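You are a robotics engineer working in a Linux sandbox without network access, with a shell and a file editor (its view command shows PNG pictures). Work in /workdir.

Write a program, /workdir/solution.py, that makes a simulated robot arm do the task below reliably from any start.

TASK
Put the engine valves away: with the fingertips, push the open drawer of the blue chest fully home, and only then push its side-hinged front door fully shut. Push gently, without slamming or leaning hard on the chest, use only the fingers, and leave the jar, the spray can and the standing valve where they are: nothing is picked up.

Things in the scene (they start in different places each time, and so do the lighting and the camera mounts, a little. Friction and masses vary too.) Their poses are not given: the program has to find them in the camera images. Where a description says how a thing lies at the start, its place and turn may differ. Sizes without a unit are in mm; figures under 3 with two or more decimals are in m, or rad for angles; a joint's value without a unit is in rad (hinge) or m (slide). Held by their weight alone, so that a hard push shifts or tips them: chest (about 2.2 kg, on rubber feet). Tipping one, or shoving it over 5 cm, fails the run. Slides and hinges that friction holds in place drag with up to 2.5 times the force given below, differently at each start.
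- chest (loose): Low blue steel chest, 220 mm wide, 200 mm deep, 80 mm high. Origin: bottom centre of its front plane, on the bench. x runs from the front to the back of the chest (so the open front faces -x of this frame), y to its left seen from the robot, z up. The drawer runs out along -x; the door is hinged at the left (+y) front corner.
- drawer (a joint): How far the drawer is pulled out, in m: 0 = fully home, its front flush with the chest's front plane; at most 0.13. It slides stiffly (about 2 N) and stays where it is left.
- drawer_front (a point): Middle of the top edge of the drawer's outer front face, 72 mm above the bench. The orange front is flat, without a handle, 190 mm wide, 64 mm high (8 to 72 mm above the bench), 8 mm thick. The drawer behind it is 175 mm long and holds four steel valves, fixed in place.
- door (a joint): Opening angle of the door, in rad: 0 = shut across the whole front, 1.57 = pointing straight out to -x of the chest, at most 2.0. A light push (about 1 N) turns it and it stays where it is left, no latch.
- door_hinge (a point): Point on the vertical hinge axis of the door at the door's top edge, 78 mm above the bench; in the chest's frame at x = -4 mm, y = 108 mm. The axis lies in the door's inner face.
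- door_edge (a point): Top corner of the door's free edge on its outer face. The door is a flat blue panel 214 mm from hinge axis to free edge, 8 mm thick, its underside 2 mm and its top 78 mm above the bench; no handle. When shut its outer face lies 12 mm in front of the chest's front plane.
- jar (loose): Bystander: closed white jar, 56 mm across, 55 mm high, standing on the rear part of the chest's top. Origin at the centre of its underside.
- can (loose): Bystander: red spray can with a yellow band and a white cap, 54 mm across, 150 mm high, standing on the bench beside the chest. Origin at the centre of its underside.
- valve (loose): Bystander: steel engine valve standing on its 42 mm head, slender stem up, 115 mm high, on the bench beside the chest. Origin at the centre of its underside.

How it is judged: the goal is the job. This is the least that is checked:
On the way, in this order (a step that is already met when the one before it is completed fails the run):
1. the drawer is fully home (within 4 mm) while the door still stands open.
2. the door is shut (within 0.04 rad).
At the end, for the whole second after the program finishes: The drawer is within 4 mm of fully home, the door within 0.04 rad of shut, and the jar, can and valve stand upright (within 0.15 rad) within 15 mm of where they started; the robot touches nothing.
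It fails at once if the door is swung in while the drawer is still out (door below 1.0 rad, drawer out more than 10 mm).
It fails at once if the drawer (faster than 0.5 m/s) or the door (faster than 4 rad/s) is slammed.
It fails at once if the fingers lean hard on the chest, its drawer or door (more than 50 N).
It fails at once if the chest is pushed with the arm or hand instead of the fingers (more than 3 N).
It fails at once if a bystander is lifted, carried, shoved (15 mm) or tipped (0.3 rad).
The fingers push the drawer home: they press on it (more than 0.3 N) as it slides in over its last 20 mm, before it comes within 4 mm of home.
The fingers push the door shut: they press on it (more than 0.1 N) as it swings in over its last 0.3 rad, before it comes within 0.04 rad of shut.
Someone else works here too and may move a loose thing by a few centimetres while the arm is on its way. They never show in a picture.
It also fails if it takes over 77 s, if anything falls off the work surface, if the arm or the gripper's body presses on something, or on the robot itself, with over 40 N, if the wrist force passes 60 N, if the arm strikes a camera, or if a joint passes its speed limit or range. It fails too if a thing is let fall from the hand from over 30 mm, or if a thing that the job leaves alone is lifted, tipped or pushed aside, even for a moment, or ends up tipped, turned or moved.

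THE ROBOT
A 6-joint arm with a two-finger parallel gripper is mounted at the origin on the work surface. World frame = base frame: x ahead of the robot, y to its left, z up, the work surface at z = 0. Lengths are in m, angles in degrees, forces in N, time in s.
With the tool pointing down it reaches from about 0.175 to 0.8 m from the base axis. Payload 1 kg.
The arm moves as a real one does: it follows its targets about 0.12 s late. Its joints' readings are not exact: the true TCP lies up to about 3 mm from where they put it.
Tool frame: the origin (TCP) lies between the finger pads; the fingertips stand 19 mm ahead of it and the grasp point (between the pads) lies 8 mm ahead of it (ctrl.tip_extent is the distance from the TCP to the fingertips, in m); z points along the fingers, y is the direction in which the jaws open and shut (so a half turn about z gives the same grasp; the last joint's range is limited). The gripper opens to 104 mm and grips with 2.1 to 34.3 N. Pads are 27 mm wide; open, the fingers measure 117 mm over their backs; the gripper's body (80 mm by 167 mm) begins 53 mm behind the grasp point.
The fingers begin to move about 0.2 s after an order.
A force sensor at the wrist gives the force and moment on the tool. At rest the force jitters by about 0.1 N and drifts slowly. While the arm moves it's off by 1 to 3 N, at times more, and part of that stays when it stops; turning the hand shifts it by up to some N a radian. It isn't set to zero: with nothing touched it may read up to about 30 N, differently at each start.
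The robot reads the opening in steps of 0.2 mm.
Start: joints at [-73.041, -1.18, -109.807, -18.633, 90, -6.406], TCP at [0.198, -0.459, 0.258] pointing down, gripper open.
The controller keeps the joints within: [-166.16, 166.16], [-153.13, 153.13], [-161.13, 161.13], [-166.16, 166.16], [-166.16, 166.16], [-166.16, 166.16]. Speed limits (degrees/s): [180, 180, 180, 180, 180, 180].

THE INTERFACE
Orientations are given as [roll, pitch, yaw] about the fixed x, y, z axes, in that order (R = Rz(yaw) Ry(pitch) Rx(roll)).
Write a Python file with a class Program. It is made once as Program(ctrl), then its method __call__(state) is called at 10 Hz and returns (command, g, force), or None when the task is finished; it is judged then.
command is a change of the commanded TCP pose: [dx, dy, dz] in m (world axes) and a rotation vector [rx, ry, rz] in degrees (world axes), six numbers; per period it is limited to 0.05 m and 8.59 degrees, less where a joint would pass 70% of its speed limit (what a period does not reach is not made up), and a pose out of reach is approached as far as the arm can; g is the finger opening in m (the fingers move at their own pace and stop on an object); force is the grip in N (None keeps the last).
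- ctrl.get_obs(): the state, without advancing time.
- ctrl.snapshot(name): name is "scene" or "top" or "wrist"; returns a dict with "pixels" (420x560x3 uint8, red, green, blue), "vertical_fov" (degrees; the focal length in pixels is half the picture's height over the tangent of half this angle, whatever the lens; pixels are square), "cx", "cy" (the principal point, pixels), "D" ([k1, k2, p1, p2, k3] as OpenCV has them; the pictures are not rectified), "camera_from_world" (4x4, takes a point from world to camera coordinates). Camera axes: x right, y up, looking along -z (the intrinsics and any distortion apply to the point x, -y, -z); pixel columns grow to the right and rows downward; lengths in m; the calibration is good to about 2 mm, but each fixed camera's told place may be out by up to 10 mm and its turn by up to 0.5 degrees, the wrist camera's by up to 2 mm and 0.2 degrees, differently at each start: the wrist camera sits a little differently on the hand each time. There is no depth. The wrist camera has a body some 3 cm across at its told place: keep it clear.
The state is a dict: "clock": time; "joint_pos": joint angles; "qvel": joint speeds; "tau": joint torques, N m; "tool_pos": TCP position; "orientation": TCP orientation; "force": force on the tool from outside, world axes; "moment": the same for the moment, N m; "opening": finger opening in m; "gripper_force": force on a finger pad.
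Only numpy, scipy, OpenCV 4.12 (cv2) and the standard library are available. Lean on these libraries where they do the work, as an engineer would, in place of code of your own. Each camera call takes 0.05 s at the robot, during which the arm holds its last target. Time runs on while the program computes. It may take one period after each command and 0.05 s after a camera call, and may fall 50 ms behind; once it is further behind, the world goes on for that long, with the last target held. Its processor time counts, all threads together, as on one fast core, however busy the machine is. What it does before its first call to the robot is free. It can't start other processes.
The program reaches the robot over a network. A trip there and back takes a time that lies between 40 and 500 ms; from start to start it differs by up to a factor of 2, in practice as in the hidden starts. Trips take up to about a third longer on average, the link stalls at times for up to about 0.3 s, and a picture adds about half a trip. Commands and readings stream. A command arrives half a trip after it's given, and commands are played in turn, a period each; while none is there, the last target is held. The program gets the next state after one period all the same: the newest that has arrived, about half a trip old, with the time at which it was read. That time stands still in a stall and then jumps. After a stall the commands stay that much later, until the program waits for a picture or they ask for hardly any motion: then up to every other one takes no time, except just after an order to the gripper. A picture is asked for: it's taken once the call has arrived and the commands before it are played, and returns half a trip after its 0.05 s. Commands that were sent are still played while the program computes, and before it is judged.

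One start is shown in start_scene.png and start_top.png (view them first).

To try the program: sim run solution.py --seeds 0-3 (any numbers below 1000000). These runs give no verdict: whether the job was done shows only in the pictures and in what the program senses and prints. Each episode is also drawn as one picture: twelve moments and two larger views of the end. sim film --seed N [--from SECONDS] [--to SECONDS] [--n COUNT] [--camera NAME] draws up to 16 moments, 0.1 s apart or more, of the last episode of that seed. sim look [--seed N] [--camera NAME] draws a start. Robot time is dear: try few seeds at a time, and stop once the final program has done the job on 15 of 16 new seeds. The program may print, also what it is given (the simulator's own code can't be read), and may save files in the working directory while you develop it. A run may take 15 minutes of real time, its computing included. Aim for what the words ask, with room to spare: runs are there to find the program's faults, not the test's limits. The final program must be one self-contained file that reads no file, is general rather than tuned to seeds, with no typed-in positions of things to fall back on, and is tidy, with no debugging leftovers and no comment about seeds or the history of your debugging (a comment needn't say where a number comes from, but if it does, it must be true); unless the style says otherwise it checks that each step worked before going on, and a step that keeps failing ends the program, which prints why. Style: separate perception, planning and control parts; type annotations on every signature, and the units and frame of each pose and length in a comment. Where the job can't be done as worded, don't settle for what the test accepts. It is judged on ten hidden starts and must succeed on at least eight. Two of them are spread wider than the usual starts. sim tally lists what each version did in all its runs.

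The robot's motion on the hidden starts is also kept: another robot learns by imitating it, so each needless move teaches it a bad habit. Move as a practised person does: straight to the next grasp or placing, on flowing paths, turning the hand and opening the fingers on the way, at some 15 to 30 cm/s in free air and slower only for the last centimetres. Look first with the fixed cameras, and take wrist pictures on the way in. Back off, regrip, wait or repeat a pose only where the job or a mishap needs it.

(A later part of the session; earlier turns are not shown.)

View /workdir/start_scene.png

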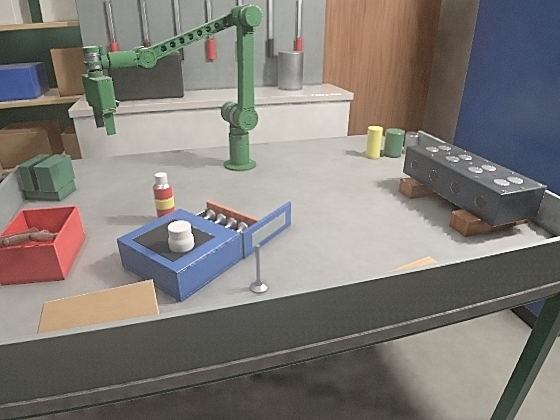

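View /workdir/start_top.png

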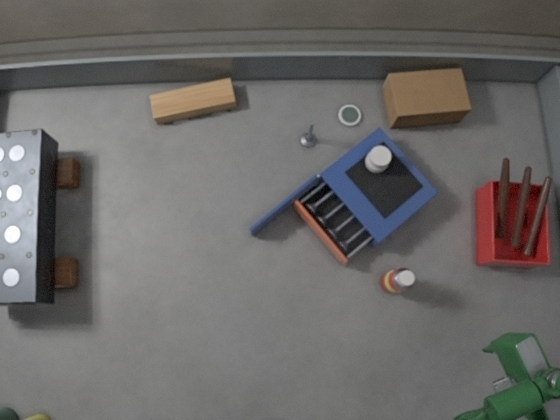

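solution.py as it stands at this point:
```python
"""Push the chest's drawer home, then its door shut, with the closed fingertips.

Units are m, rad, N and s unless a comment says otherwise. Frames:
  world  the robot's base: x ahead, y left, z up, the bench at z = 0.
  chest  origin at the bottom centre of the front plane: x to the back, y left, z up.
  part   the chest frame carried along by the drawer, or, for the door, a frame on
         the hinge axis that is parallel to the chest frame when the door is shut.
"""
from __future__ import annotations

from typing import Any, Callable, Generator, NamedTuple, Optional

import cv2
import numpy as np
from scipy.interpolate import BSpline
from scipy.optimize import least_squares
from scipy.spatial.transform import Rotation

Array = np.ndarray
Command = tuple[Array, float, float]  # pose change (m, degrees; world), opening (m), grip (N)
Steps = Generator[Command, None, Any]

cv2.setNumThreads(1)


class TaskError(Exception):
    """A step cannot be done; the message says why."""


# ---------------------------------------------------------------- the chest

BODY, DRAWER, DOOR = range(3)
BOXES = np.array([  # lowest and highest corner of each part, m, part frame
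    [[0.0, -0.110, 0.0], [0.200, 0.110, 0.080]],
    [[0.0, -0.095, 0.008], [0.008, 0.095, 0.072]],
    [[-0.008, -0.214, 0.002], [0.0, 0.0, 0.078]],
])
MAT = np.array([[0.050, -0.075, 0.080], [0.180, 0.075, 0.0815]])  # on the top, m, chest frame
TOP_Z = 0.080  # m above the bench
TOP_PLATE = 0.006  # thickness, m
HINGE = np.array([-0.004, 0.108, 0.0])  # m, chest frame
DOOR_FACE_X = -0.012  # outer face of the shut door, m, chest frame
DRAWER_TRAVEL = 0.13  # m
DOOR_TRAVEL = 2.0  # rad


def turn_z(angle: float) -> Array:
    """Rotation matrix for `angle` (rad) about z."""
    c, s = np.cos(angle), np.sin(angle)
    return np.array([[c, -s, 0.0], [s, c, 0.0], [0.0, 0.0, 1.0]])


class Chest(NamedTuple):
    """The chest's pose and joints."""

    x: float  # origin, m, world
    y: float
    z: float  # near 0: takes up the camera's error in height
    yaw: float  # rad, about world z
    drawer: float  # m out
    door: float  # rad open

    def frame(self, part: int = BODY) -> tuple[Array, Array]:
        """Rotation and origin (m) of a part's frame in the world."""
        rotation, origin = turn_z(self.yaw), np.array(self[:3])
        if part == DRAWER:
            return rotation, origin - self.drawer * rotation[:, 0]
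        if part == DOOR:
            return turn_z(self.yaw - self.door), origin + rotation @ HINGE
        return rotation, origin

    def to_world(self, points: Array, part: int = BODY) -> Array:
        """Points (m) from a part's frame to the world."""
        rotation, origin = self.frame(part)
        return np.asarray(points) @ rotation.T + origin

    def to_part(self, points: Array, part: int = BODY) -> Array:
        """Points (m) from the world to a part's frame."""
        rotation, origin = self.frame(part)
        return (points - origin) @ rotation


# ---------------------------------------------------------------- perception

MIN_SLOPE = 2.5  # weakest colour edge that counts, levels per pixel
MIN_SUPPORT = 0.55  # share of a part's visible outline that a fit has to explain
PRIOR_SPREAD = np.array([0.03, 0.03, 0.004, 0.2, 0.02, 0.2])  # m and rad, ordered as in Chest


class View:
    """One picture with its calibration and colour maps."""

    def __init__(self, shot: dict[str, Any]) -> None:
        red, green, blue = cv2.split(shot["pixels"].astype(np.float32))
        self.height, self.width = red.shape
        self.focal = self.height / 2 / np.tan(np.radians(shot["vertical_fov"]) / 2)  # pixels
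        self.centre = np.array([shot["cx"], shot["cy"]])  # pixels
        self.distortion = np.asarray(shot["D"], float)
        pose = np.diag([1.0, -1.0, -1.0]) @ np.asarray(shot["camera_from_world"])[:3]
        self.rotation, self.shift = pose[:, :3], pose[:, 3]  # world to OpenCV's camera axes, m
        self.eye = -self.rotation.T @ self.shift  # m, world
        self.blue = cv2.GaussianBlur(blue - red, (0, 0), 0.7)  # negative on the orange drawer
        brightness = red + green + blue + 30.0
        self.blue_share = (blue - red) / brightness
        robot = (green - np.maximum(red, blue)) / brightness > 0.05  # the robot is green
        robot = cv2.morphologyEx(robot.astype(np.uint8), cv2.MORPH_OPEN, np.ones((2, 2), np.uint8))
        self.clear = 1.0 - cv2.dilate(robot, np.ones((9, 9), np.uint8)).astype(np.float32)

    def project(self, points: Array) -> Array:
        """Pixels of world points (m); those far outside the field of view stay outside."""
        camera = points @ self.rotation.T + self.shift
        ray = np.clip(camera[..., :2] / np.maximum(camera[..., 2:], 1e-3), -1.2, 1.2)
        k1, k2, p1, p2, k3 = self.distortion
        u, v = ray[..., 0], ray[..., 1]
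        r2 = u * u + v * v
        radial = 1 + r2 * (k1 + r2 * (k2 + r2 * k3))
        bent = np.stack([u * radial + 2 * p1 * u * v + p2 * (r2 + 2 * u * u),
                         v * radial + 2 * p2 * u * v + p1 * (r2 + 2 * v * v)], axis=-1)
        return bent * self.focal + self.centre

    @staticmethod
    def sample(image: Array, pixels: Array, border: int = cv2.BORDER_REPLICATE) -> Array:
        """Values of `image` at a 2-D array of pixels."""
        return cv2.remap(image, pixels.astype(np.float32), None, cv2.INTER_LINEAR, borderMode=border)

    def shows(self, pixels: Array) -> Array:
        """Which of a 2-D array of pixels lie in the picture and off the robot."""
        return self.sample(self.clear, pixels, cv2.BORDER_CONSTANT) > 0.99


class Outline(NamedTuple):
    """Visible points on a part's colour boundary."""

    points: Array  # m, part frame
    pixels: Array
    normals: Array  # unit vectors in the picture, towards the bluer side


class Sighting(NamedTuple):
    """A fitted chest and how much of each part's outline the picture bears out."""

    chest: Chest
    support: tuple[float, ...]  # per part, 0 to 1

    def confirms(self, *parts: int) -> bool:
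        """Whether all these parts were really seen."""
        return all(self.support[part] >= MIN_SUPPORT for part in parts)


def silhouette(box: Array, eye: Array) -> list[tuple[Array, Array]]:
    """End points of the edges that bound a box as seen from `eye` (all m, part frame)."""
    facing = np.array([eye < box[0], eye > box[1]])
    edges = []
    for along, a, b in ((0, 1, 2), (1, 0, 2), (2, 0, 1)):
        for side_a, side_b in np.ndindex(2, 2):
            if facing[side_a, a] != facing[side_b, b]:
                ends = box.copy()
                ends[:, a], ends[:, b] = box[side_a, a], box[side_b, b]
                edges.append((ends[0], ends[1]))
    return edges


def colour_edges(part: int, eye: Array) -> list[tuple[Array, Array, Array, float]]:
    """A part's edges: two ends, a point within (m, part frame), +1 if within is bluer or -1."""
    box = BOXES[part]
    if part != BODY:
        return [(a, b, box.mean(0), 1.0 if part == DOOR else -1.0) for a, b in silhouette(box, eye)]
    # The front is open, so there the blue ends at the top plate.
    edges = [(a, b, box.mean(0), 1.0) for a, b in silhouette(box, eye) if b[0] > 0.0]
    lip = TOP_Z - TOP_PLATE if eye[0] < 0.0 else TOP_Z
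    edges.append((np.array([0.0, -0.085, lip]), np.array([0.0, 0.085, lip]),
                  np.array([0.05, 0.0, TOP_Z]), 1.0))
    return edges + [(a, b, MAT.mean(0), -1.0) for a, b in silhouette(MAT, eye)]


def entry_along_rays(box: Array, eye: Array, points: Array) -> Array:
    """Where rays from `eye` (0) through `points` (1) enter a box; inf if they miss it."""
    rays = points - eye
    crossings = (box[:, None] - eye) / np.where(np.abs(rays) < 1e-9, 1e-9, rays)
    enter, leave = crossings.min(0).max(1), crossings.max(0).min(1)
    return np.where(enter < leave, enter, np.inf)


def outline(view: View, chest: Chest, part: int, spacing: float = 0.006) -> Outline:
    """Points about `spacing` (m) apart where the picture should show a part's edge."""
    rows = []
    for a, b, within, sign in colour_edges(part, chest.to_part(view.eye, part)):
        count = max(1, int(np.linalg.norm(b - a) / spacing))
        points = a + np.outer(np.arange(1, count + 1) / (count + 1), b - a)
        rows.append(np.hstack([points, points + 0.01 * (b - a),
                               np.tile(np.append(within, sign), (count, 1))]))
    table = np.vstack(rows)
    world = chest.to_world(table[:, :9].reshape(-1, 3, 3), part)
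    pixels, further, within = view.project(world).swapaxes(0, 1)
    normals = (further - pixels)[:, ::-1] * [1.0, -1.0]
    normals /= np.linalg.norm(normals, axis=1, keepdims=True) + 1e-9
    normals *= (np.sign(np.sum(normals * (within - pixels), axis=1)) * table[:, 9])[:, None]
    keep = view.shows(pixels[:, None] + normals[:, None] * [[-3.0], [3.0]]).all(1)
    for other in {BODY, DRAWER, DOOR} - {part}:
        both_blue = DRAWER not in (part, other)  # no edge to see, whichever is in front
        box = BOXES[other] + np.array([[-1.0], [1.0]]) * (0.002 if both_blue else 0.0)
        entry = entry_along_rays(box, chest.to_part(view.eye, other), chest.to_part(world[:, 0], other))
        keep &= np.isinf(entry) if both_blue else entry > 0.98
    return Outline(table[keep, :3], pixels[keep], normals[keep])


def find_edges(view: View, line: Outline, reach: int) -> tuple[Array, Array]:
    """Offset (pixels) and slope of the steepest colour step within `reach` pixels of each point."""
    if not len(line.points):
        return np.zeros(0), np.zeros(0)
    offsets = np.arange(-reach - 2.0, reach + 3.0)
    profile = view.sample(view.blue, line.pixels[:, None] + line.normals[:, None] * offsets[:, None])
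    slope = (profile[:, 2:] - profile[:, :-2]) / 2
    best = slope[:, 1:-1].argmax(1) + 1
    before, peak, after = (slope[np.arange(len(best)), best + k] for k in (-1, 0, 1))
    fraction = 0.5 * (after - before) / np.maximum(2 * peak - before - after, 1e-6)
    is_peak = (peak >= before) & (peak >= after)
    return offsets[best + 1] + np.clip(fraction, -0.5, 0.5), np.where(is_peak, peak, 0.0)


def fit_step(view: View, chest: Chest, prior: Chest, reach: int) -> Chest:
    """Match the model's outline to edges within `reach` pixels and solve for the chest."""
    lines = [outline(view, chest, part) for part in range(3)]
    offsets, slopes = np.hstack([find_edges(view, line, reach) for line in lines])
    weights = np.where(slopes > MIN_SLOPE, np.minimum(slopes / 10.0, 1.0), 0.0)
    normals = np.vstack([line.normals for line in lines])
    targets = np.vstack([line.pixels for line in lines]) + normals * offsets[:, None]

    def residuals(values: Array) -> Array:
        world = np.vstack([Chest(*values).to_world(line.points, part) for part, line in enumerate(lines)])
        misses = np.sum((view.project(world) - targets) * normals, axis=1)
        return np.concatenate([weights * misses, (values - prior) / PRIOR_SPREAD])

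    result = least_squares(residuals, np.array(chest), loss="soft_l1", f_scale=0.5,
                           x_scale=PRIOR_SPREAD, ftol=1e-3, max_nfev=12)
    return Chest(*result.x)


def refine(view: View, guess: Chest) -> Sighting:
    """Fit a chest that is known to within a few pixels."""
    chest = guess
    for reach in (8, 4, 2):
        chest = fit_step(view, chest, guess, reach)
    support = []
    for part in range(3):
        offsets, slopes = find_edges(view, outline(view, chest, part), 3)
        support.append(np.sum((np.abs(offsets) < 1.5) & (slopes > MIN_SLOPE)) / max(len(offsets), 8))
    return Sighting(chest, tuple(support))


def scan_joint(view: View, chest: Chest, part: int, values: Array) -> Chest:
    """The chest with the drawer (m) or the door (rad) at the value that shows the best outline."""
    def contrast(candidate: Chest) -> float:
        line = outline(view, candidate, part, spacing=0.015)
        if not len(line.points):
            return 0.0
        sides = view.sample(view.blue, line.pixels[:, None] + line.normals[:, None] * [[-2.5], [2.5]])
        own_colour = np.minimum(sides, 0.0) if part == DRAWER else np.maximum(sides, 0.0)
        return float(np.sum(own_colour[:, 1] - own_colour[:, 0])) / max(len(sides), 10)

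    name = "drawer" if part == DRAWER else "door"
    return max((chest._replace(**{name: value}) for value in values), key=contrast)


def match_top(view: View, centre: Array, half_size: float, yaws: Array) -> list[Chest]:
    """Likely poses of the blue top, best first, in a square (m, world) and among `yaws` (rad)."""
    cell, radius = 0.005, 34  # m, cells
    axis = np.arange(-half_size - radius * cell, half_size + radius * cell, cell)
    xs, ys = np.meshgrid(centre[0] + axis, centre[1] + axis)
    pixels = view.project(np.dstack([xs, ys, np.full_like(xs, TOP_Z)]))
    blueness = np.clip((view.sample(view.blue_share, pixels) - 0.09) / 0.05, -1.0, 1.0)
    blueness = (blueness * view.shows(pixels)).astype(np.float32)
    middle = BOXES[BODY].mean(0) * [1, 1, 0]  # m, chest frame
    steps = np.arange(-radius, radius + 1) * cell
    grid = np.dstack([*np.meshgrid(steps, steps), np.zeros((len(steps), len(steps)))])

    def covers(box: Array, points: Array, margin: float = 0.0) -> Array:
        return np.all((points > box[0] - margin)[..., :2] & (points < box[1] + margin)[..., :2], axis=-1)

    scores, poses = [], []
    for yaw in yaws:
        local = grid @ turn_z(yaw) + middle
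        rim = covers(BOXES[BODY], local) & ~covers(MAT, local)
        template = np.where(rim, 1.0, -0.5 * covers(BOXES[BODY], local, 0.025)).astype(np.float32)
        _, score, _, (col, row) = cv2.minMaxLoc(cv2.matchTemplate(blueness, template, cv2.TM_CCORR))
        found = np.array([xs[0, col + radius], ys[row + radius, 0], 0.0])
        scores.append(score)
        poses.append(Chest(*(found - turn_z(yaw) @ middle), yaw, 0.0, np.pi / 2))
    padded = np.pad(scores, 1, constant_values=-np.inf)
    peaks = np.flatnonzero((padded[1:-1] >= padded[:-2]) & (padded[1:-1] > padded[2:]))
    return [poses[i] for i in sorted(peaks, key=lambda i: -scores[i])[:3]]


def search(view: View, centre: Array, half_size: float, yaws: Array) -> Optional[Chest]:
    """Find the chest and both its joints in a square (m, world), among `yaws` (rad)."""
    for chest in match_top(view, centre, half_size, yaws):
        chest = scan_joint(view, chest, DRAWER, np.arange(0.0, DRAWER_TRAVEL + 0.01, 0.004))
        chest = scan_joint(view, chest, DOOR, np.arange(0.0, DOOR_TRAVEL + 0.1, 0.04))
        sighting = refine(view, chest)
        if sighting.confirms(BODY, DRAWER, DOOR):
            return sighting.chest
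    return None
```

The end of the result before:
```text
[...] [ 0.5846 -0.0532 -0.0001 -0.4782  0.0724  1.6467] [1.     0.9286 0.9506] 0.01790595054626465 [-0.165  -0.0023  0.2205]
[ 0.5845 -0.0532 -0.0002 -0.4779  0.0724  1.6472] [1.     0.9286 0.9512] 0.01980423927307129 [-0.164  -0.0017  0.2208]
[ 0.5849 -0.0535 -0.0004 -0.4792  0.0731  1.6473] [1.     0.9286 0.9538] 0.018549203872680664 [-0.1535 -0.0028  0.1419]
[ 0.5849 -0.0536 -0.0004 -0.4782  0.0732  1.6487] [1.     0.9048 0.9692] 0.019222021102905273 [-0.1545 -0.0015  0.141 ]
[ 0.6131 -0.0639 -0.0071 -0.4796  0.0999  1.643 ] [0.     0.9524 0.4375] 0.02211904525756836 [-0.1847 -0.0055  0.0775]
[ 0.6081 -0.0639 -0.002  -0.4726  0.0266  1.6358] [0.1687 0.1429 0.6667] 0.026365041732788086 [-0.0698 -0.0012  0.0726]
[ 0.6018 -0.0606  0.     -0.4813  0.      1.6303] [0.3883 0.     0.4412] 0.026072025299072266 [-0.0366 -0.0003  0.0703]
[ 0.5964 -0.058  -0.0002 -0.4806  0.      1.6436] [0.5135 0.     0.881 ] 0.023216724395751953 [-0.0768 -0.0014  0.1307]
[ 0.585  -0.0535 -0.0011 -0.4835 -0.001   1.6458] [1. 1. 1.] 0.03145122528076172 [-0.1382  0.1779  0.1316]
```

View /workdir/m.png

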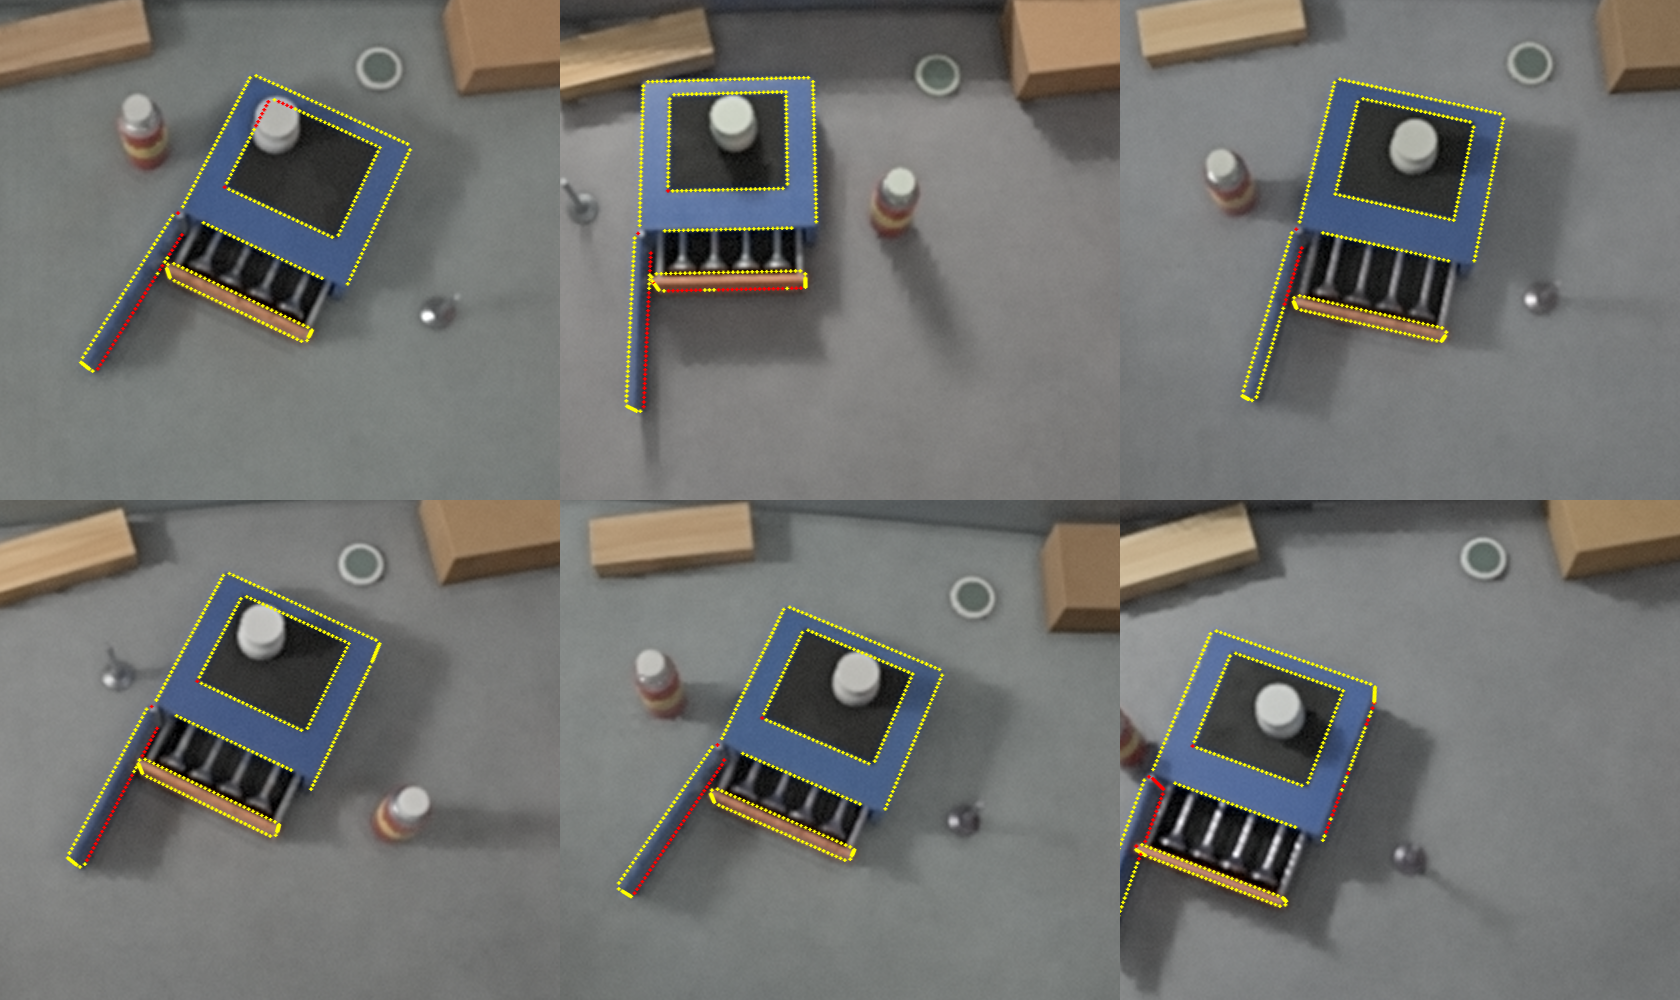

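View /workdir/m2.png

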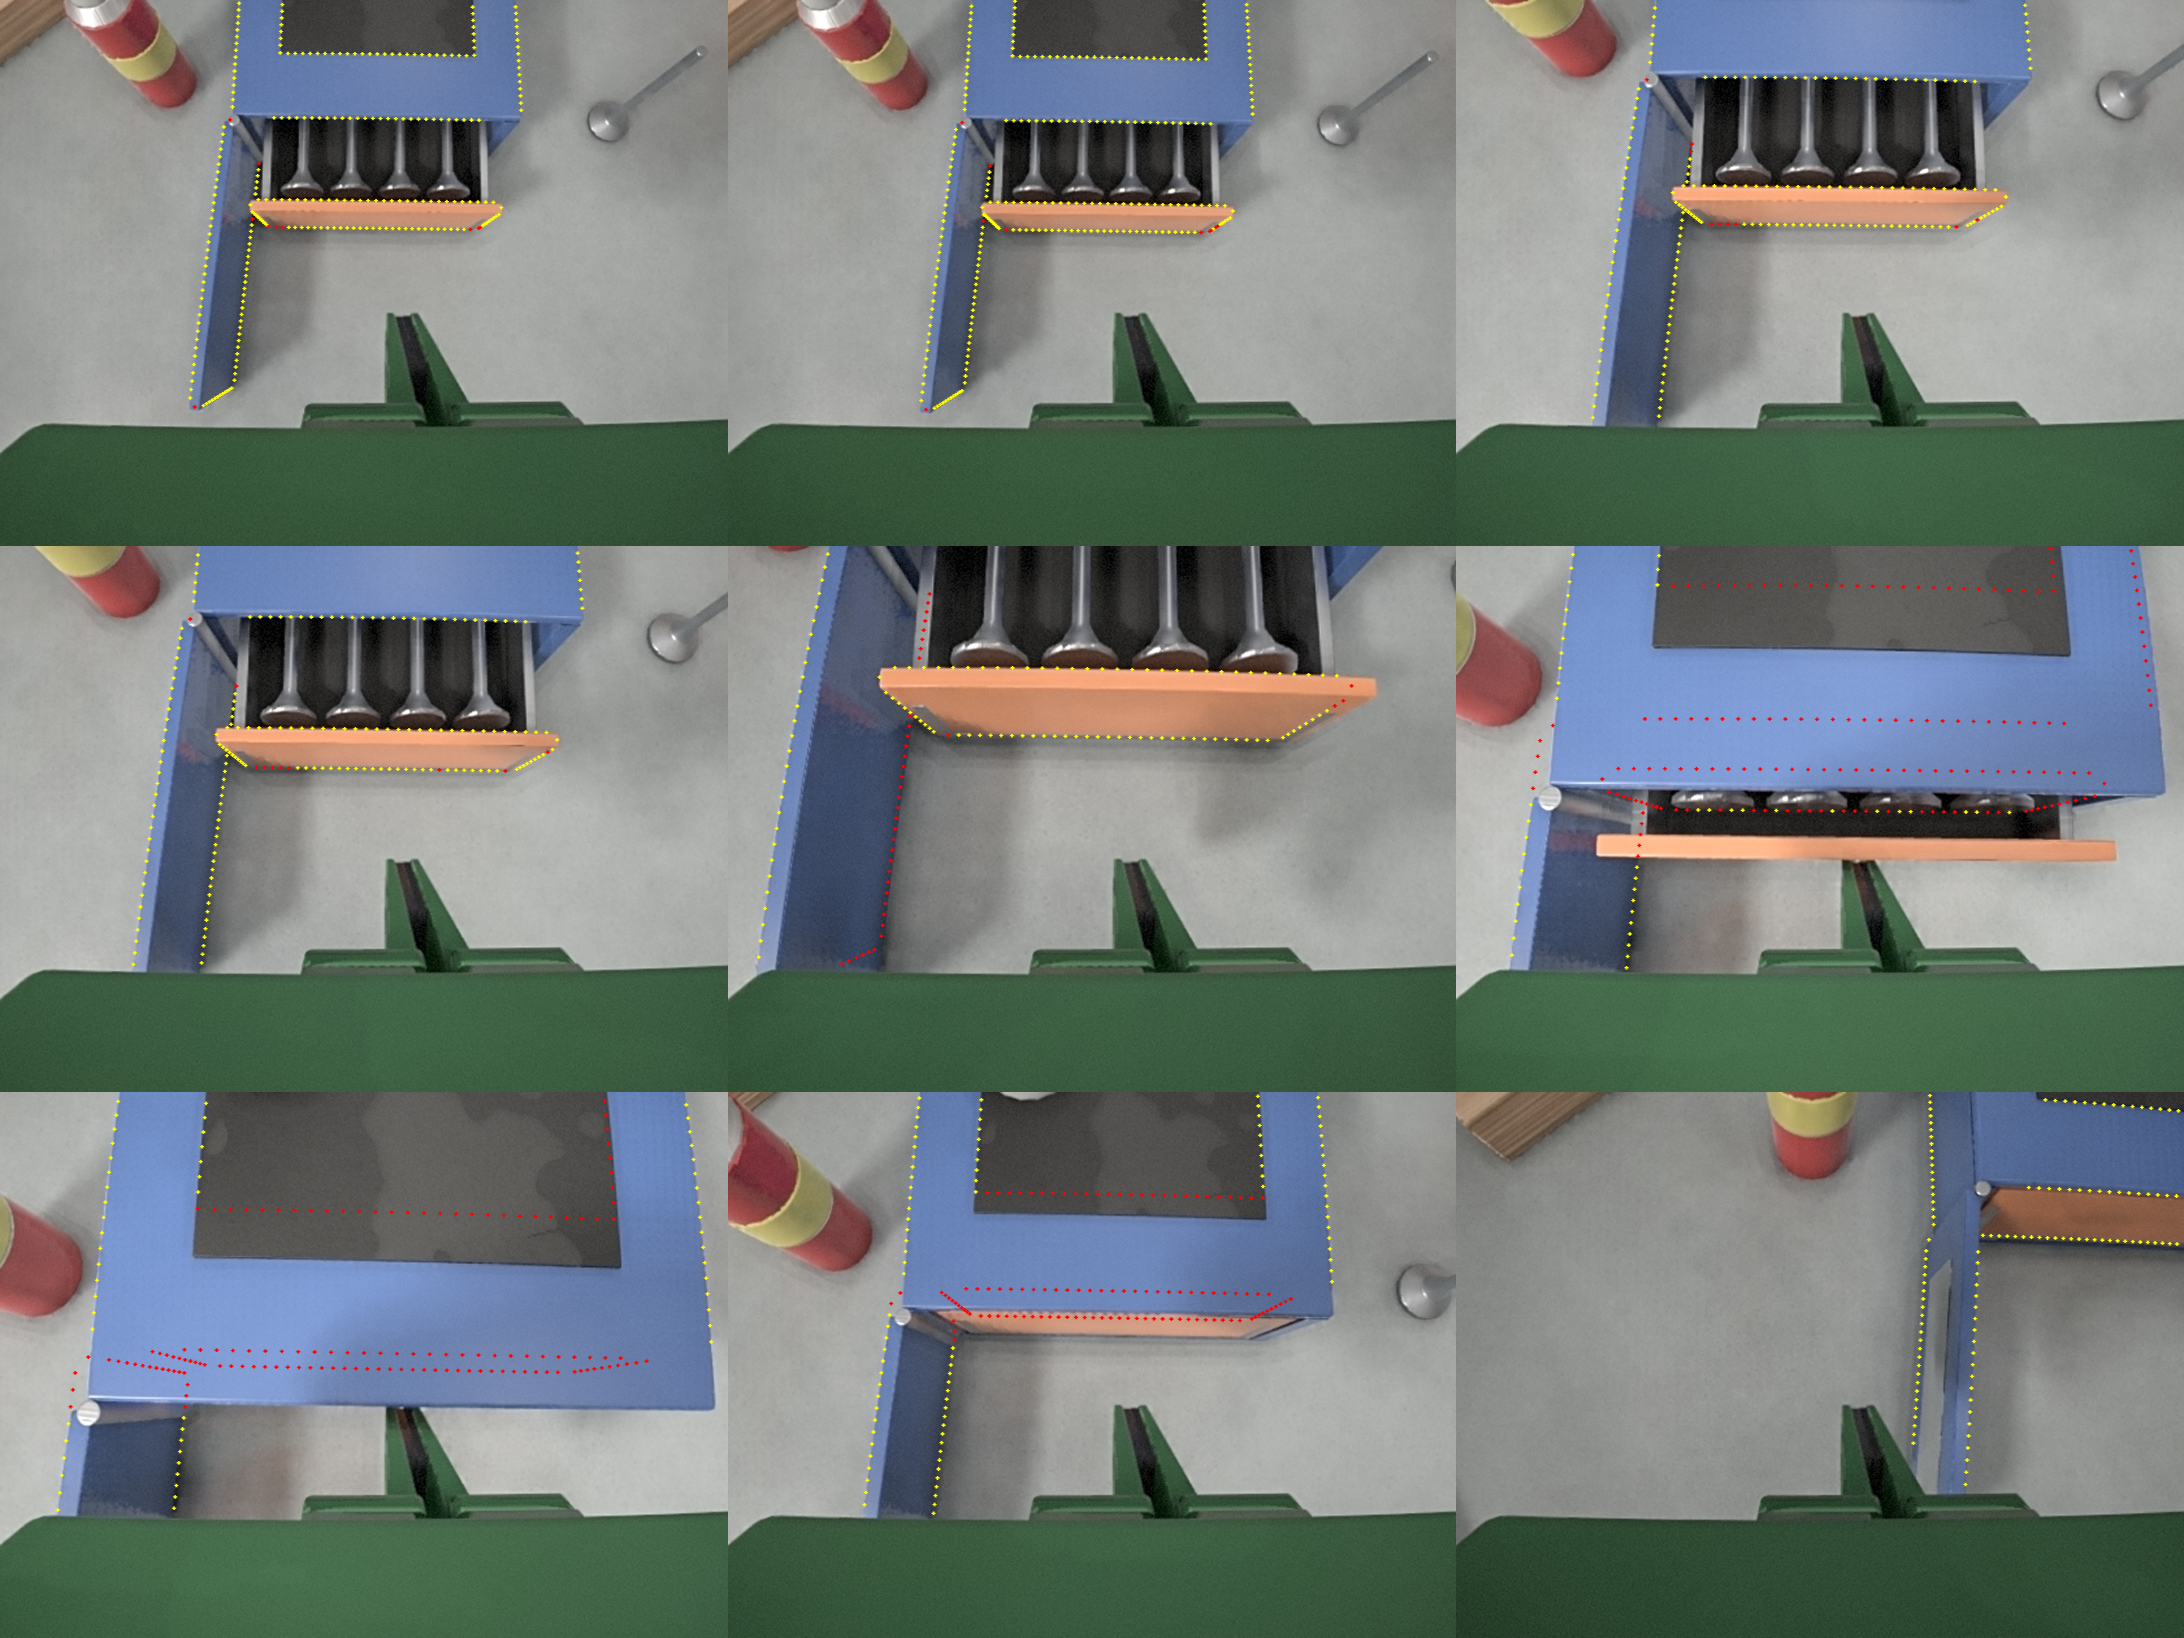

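```bash
cd /workdir; python3 - <<'E'
s=open('solution.py').read()
s=s.replace('''MIN_SUPPORT = 0.55  # share of a part's visible outline that a fit has to explain
''','''MIN_SUPPORT = (0.7, 0.4, 0.35)  # share of each part's outline that a fit has to explain
''').replace(">= MIN_SUPPORT for",">= MIN_SUPPORT[part] for")
s+='''

def locate(view: View) -> Optional[Chest]:
    """Find the chest anywhere in a picture taken from above the bench."""
    forward = view.rotation[2]
    middle = view.eye - forward * view.eye[2] / forward[2]  # where the camera looks, m, world
    return search(view, middle, 0.45, np.radians(np.arange(-96, 97, 6)))


def track(view: View, expected: Chest, *parts: int) -> Optional[Chest]:
    """Measure the chest and these parts again; search nearby if they are not where expected."""
    sighting = refine(view, expected)
    if sighting.confirms(BODY, *parts):
        return sighting.chest
    middle = expected.to_world(BOXES[BODY].mean(0))
    return search(view, middle, 0.09, expected.yaw + np.radians(np.arange(-30, 31, 3)), parts)


# ---------------------------------------------------------------- planning
# Paths are those of the fingertips: rows of x, y, z (m, world) and a speed limit (m/s).
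# The hand keeps one attitude to the chest: jaws along its front, fingertips leading. Low
# down it then stays over the ground the door sweeps, or just behind the open door, and
# so away from the jar and from whatever stands beside the chest.

PERIOD = 0.1  # s
ACCELERATION = 0.55  # m/s^2
FREE_SPEED, NEAR_SPEED, PUSH_SPEED, SEAT_SPEED = 0.28, 0.18, 0.11, 0.03  # m/s
TILT = np.radians(20.0)  # the fingers lean towards the chest
TRAVEL_Z = 0.175  # fingertips above the spray can, m
HOP_Z = 0.115  # fingertips above the door, m
PUSH_Z = 0.052  # fingertips on the drawer and door with the hand's body above them, m
STANDOFF = 0.035  # from the fingertips to a face when they come down before it, m
GLANCE_GAP = 0.022  # how far out the drawer is when the rest of its way is measured, m
DOOR_LEVER = 0.125  # from the hinge to the fingers, m
SEAT = 0.0006  # travel past a stop, m


def hand_attitude(chest: Chest) -> Rotation:
    """The tool's orientation in the world for all the pushing."""
    return Rotation.from_euler("xyz", [np.pi, -TILT, chest.yaw])


def curve(*knots: tuple[Array, float]) -> Array:
    """A smooth path from the first (point, speed) to the last that cuts the corners between."""
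    control = np.array([np.append(point, speed) for point, speed in knots])
    degree = min(2, len(control) - 1)
    spans = np.pad(np.linspace(0.0, 1.0, len(control) - degree + 1), degree, mode="edge")
    return BSpline(spans, control, degree)(np.linspace(0.0, 1.0, 40 * len(control)))


def pace(path: Array) -> Array:
    """Points (m, world) one period apart along a path, from rest to rest."""
    steps = np.linalg.norm(np.diff(path[:, :3], axis=0), axis=1)
    if steps.sum() < 1e-5:
        return path[-1:, :3]
    along = np.append(0.0, np.cumsum(steps))
    even, step = np.linspace(0.0, along[-1], int(along[-1] / 0.002) + 8, retstep=True)
    *xyz, limit = (np.interp(even, along, column) for column in path.T)
    bend = np.linalg.norm(np.gradient(np.gradient(xyz, step, axis=1), step, axis=1), axis=0)
    squared = np.minimum(limit ** 2, ACCELERATION / np.maximum(bend, 1e-6))
    squared[[0, -1]] = 0.0
    speed = np.sqrt(np.min(squared + 2 * ACCELERATION * np.abs(even[:, None] - even), axis=1))
    times = np.append(0.0, np.cumsum(2 * step / (speed[1:] + speed[:-1])))
    ticks = np.linspace(0.0, times[-1], int(np.ceil(times[-1] / PERIOD)) + 1)[1:]
    return np.column_stack([np.interp(ticks, times, column) for column in xyz])


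def round_hinge(chest: Chest, angle: float, height: float, lever: float = DOOR_LEVER) -> Array:
    """The point (m, world) `lever` (m) along a door opened by `angle` (rad), at `height` (m)."""
    return chest._replace(door=angle).to_world([0.0, -lever, height], DOOR)


def behind_door(chest: Chest) -> float:
    """Angle (rad) about the hinge at which the fingers come down on the door's outer side."""
    return chest.door + (STANDOFF - BOXES[DOOR, 0, 0]) / DOOR_LEVER


def path_to_view(tip: Array, chest: Chest) -> Array:
    """To above and before the drawer, where the wrist camera sees drawer, door and chest."""
    goal = chest.to_world([-min(chest.drawer + 0.05, 0.15), 0.0, TRAVEL_Z])
    return curve((tip, FREE_SPEED), (goal, FREE_SPEED))


def path_to_glance(tip: Array, chest: Chest, lead: float) -> Array:
    """Down before the drawer and on with it, nearly home; contact is `lead` (m) ahead of the tip."""
    face = -chest.drawer - lead  # m, chest frame
    gap = min(GLANCE_GAP, chest.drawer / 2)
    return curve((tip, FREE_SPEED),
                 (chest.to_world([face - STANDOFF, 0.0, HOP_Z]), NEAR_SPEED),
                 (chest.to_world([face - STANDOFF, 0.0, PUSH_Z]), PUSH_SPEED),
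                 (chest.to_world([face, 0.0, PUSH_Z]), PUSH_SPEED),
                 (chest.to_world([-gap - lead, 0.0, PUSH_Z]), PUSH_SPEED))


def path_to_seat(tip: Array, chest: Chest) -> Array:
    """From touching the drawer, the rest of its way home."""
    goal = tip + (chest.drawer + SEAT) * chest.frame()[0][:, 0]
    return curve((tip, 2 * SEAT_SPEED), (goal, SEAT_SPEED / 2))


def path_over_door(tip: Array, chest: Chest) -> Array:
    """Away from the chest's front, up and over the door to above its outer side."""
    x, y, _ = chest.to_part(tip)
    return curve((tip, NEAR_SPEED),
                 (chest.to_world([x - 0.05, y + 0.01, HOP_Z]), FREE_SPEED),
                 (round_hinge(chest, behind_door(chest), HOP_Z), FREE_SPEED))


def path_to_shut(tip: Array, chest: Chest, lead: float) -> Array:
    """Down behind the door and round with it until shut; contact is `lead` (m) ahead of the tip."""
    start = behind_door(chest)
    end = np.arcsin((HINGE[0] - DOOR_FACE_X + lead - SEAT) / DOOR_LEVER)
    touch = max(start - 0.25, (start + end) / 2)
    down = curve((tip, NEAR_SPEED),
                 (round_hinge(chest, start, PUSH_Z), PUSH_SPEED),
                 (round_hinge(chest, touch, PUSH_Z), PUSH_SPEED))
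    angles = np.linspace(touch, end, 100)[1:]
    speeds = np.interp((angles - end) * DOOR_LEVER, [0.0, 0.005, 0.04],
                       [SEAT_SPEED / 2, SEAT_SPEED, NEAR_SPEED * 0.85])
    return np.vstack([down, np.column_stack([[round_hinge(chest, a, PUSH_Z) for a in angles], speeds])])


def path_away(tip: Array, chest: Chest) -> Array:
    """Back from the chest's front and up, to where the wrist camera sees all of it."""
    x, y, _ = chest.to_part(tip)
    return curve((tip, NEAR_SPEED),
                 (chest.to_world([x - 0.03, y, PUSH_Z + 0.02]), NEAR_SPEED),
                 (chest.to_world([x - 0.055, y, HOP_Z]), NEAR_SPEED))


# ---------------------------------------------------------------- control

GRIP = 15.0  # N
FORCE_LIMIT = 22.0  # change in wrist force that stops a move, N
NOMINAL_LEAD = 0.012  # from the middle of the fingertips to their leading corner, m
DRAWER_HOME = 0.0025  # m
DOOR_SHUT = 0.022  # rad
DOOR_OPEN = 1.2  # the drawer is only pushed while the door is open further than this, rad
TRIES = 3


class Arm:
    """Plays fingertip paths with closed fingers, and keeps count of the commanded pose."""

    def __init__(self, state: dict[str, Any], tip_extent: float) -> None:
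        self.state = state
        self.tip_offset = np.array([0.0, 0.0, tip_extent])  # m, tool frame
        self.position = np.array(state["tool_pos"], float)  # commanded TCP, m, world
        self.attitude = Rotation.from_euler("xyz", state["orientation"], degrees=True)  # world

    @property
    def tip(self) -> Array:
        """Commanded middle of the fingertips, m, world."""
        return self.position + self.attitude.apply(self.tip_offset)

    def command(self, tip: Array, attitude: Rotation) -> Command:
        """The command that takes the fingertips to `tip` (m, world) at `attitude` (world)."""
        position = tip - attitude.apply(self.tip_offset)
        change = np.append(position - self.position, (attitude * self.attitude.inv()).as_rotvec(degrees=True))
        self.position, self.attitude = position, attitude
        return change, 0.0, GRIP

    def follow(self, path: Array, attitude: Optional[Rotation] = None, settle: int = 0) -> Steps:
        """Follow a path, turning on the way, then hold `settle` periods; False if it met an obstacle."""
        points = pace(path)
        first = self.attitude
        turn = np.zeros(3) if attitude is None else (attitude * first.inv()).as_rotvec()
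        rest_force = np.array(self.state["force"])
        for count, point in enumerate(points, 1):
            if np.linalg.norm(self.state["force"] - rest_force) > FORCE_LIMIT:
                return False
            share = (1 - np.cos(np.pi * count / len(points))) / 2
            yield self.command(point, Rotation.from_rotvec(share * turn) * first)
        for _ in range(settle):
            yield self.command(self.tip, self.attitude)
        return True


class Program:
    """The job, step by step, each step checked in a wrist picture."""

    def __init__(self, ctrl: Any) -> None:
        self.ctrl = ctrl
        self.arm: Optional[Arm] = None
        self.lead = NOMINAL_LEAD  # from the commanded fingertips to what they touch, m along chest x
        self.steps = self.job()

    def __call__(self, state: dict[str, Any]) -> Optional[Command]:
        if self.arm is None:
            self.arm = Arm(state, self.ctrl.tip_extent)
        self.arm.state = state
        try:
            return next(self.steps, None)
        except TaskError as error:
            print(f"Giving up: {error}")
            return None

    def look(self, camera: str, measure: Callable[[View], Optional[Chest]]) -> Chest:
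        for _ in range(TRIES):
            chest = measure(View(self.ctrl.snapshot(camera)))
            if chest is not None:
                return chest
        raise TaskError(f"the {camera} camera cannot make out the chest")

    def glance(self, expected: Chest, *parts: int) -> Chest:
        return self.look("wrist", lambda view: track(view, expected, *parts))

    def job(self) -> Steps:
        arm = self.arm
        chest = self.look("top", locate)
        yield from arm.follow(path_to_view(arm.tip, chest), hand_attitude(chest))
        chest = self.glance(chest, DRAWER, DOOR)
        yield from arm.follow(path_to_glance(arm.tip, chest, self.lead), hand_attitude(chest), settle=2)
        chest = self.glance(chest._replace(drawer=GLANCE_GAP), DRAWER)
        self.lead = -chest.drawer - chest.to_part(arm.tip)[0]
        print('lead', self.lead)
        yield from arm.follow(path_to_seat(arm.tip, chest), settle=2)
        yield from arm.follow(path_over_door(arm.tip, chest))
        chest = self.glance(chest._replace(drawer=0.0), DRAWER, DOOR)
        yield from arm.follow(path_to_shut(arm.tip, chest, self.lead), settle=2)
        yield from arm.follow(path_away(arm.tip, chest))
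        chest = self.glance(chest._replace(door=0.0), DOOR)
'''
s=s.replace('''def search(view: View, centre: Array, half_size: float, yaws: Array) -> Optional[Chest]:
    """Find the chest and both its joints in a square (m, world), among `yaws` (rad)."""''','''def search(view: View, centre: Array, half_size: float, yaws: Array,
           parts: tuple[int, ...] = (DRAWER, DOOR)) -> Optional[Chest]:
    """Find the chest, with these parts, in a square (m, world) and among `yaws` (rad)."""''').replace("sighting.confirms(BODY, DRAWER, DOOR)","sighting.confirms(BODY, *parts)")
open('solution.py','w').write(s)
E
cat > hook.py <<'E'

import pickle as _pk, os as _os, time as _t
np.set_printoptions(precision=4,suppress=True,linewidth=200)
_P=Program; _refine=refine; _LOG={'st':[],'pics':[]}
def refine(view,guess):
    r=_refine(view,guess); print('   fit',np.array(r.chest),np.array(r.support).round(2)); _LOG['pics'][-1]['fit']=tuple(r.chest); return r
class _C:
    def __init__(s,c,p): s.c=c; s.p=p; s.tip_extent=c.tip_extent
    def get_obs(s): return s.c.get_obs()
    def snapshot(s,n):
        r=s.c.snapshot(n); _LOG['pics'].append(dict(shot=r,name=n,tip=s.p.arm.tip,t=s.p.arm.state['clock'])); print(n,round(s.p.arm.state['clock'],2)); return r
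class Program(_P):
    def __init__(s,c):
        super().__init__(c); s.ctrl=_C(c,s)
    def __call__(s,st):
        r=super().__call__(st); _LOG['st'].append((st,s.arm.tip,s.arm.position))
        if r is None:
            _LOG['end']=s.ctrl.c.snapshot('top')
            _os.makedirs('logs',exist_ok=True); n='logs/%.0f_%d.pkl'%(_t.time(),_os.getpid()); _pk.dump(_LOG,open(n,'wb')); print(n)
        return r
E
cat > dev.sh <<'E'
cat solution.py hook.py > dev.py; sim run dev.py --seeds $1
E
sh dev.sh 0-3
```

```text
seed 0: ran (13.4 s, 0.08 s of it while the program computed)
  peaks (forces smoothed over 0.04 s; joint_speed as a share of its limit): {'wrist_N': 13.3, 'joint_speed': 0.23}
  printed:
    top 0.0
       fit [ 0.5906 -0.0524 -0.001  -0.479   0.0691  1.6571] [0.95 1.   0.61]
    wrist 2.66
       fit [ 0.5842 -0.0528 -0.0003 -0.4786  0.067   1.6482] [1.   0.38 0.97]
       fit [ 0.5843 -0.0529 -0.0004 -0.4781  0.0721  1.6494] [1.   0.82 0.98]
    wrist 5.02
       fit [ 0.5836 -0.0524  0.0002 -0.4773  0.0205  1.6607] [0.92 1.   0.56]
    lead 0.012654887541001213
    wrist 7.67
       fit [ 0.583  -0.0533 -0.0006 -0.4786 -0.001   1.6469] [1.   0.97 1.  ]
    wrist 11.55
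       fit [ 0.5843 -0.0529  0.     -0.4767  0.0011  0.0069] [1.   0.12 0.9 ]
    logs/1799214491_4152.pkl
seed 1: ran (13.35 s, 0.05 s of it while the program computed)
  peaks (forces smoothed over 0.04 s; joint_speed as a share of its limit): {'wrist_N': 15.04, 'joint_speed': 0.23}
  printed:
    top 0.0
       fit [ 0.6156  0.0827 -0.0081 -0.0216  0.0624  1.6013] [1.   0.67 0.62]
    wrist 2.96
       fit [ 0.6265  0.0761 -0.015  -0.0236  0.0686  1.5918] [0.17 0.92 0.87]
       fit [ 0.6226  0.0706 -0.0004 -0.0245  0.0674  1.5933] [0.99 0.9  0.85]
    wrist 5.17
       fit [ 0.6214  0.071   0.0001 -0.0246  0.0205  1.6054] [0.92 0.98 0.56]
    lead 0.012278951947321735
    wrist 7.71
       fit [ 0.6219  0.0697 -0.0012 -0.0243 -0.001   1.5947] [1.   0.94 0.85]
    wrist 11.53
       fit [ 0.6227  0.0708 -0.0001 -0.0221  0.0009  0.0051] [1.   0.   0.46]
    logs/1799214490_4151.pkl
seed 2: ran (13.92 s, 0.07 s of it while the program computed)
  peaks (forces smoothed over 0.04 s; joint_speed as a share of its limit): {'wrist_N': 17.29, 'joint_speed': 0.24}
  printed:
    top 0.0
       fit [ 0.607  -0.0172 -0.0007 -0.5541  0.0748  1.5773] [1.  1.  0.6]
    wrist 3.05
       fit [ 0.5959 -0.0191 -0.0011 -0.5609  0.0772  1.5661] [1.   0.8  0.83]
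    wrist 5.34
       fit [ 0.5952 -0.0183 -0.0006 -0.5589  0.0212  1.5868] [0.92 0.98 0.56]
    lead 0.011756173067192996
    wrist 8.01
       fit [ 0.594  -0.0186 -0.0009 -0.5622 -0.0012  1.5665] [1.   0.91 1.  ]
    wrist 11.82
       fit [ 0.5958 -0.0189 -0.0006 -0.5594 -0.0012  0.0046] [1.  0.  0.8]
    logs/1799214492_4153.pkl
seed 3: ran (13.77 s)
  peaks (forces smoothed over 0.04 s; joint_speed as a share of its limit): {'wrist_N': 14.13, 'joint_speed': 0.27}
  printed:
    top 0.0
       fit [ 0.5766 -0.0315 -0.0033 -0.2023  0.0908  1.6247] [1.   1.   0.82]
    wrist 2.61
       fit [ 0.5764 -0.0256  0.0001 -0.209   0.0947  1.6014] [1.   0.76 0.97]
    wrist 5.15
       fit [ 0.5751 -0.0249  0.0008 -0.2063  0.0197  1.6244] [0.92 1.   0.55]
    lead 0.012874104259847429
    wrist 7.78
       fit [ 0.5756 -0.0266 -0.0007 -0.2082 -0.0007  1.6037] [0.93 0.97 0.94]
    wrist 11.73
       fit [ 0.5765 -0.0255  0.0005 -0.2061  0.0006  0.004 ] [1.   0.12 0.43]
    logs/1799214492_4155.pkl
seed 0 drawn, picture: /workdir/pics/film_19_0.png
seed 1 drawn, picture: /workdir/pics/film_19_1.png
seed 2 drawn, picture: /workdir/pics/film_19_2.png
seed 3 drawn, picture: /workdir/pics/film_19_3.png
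4 run
```

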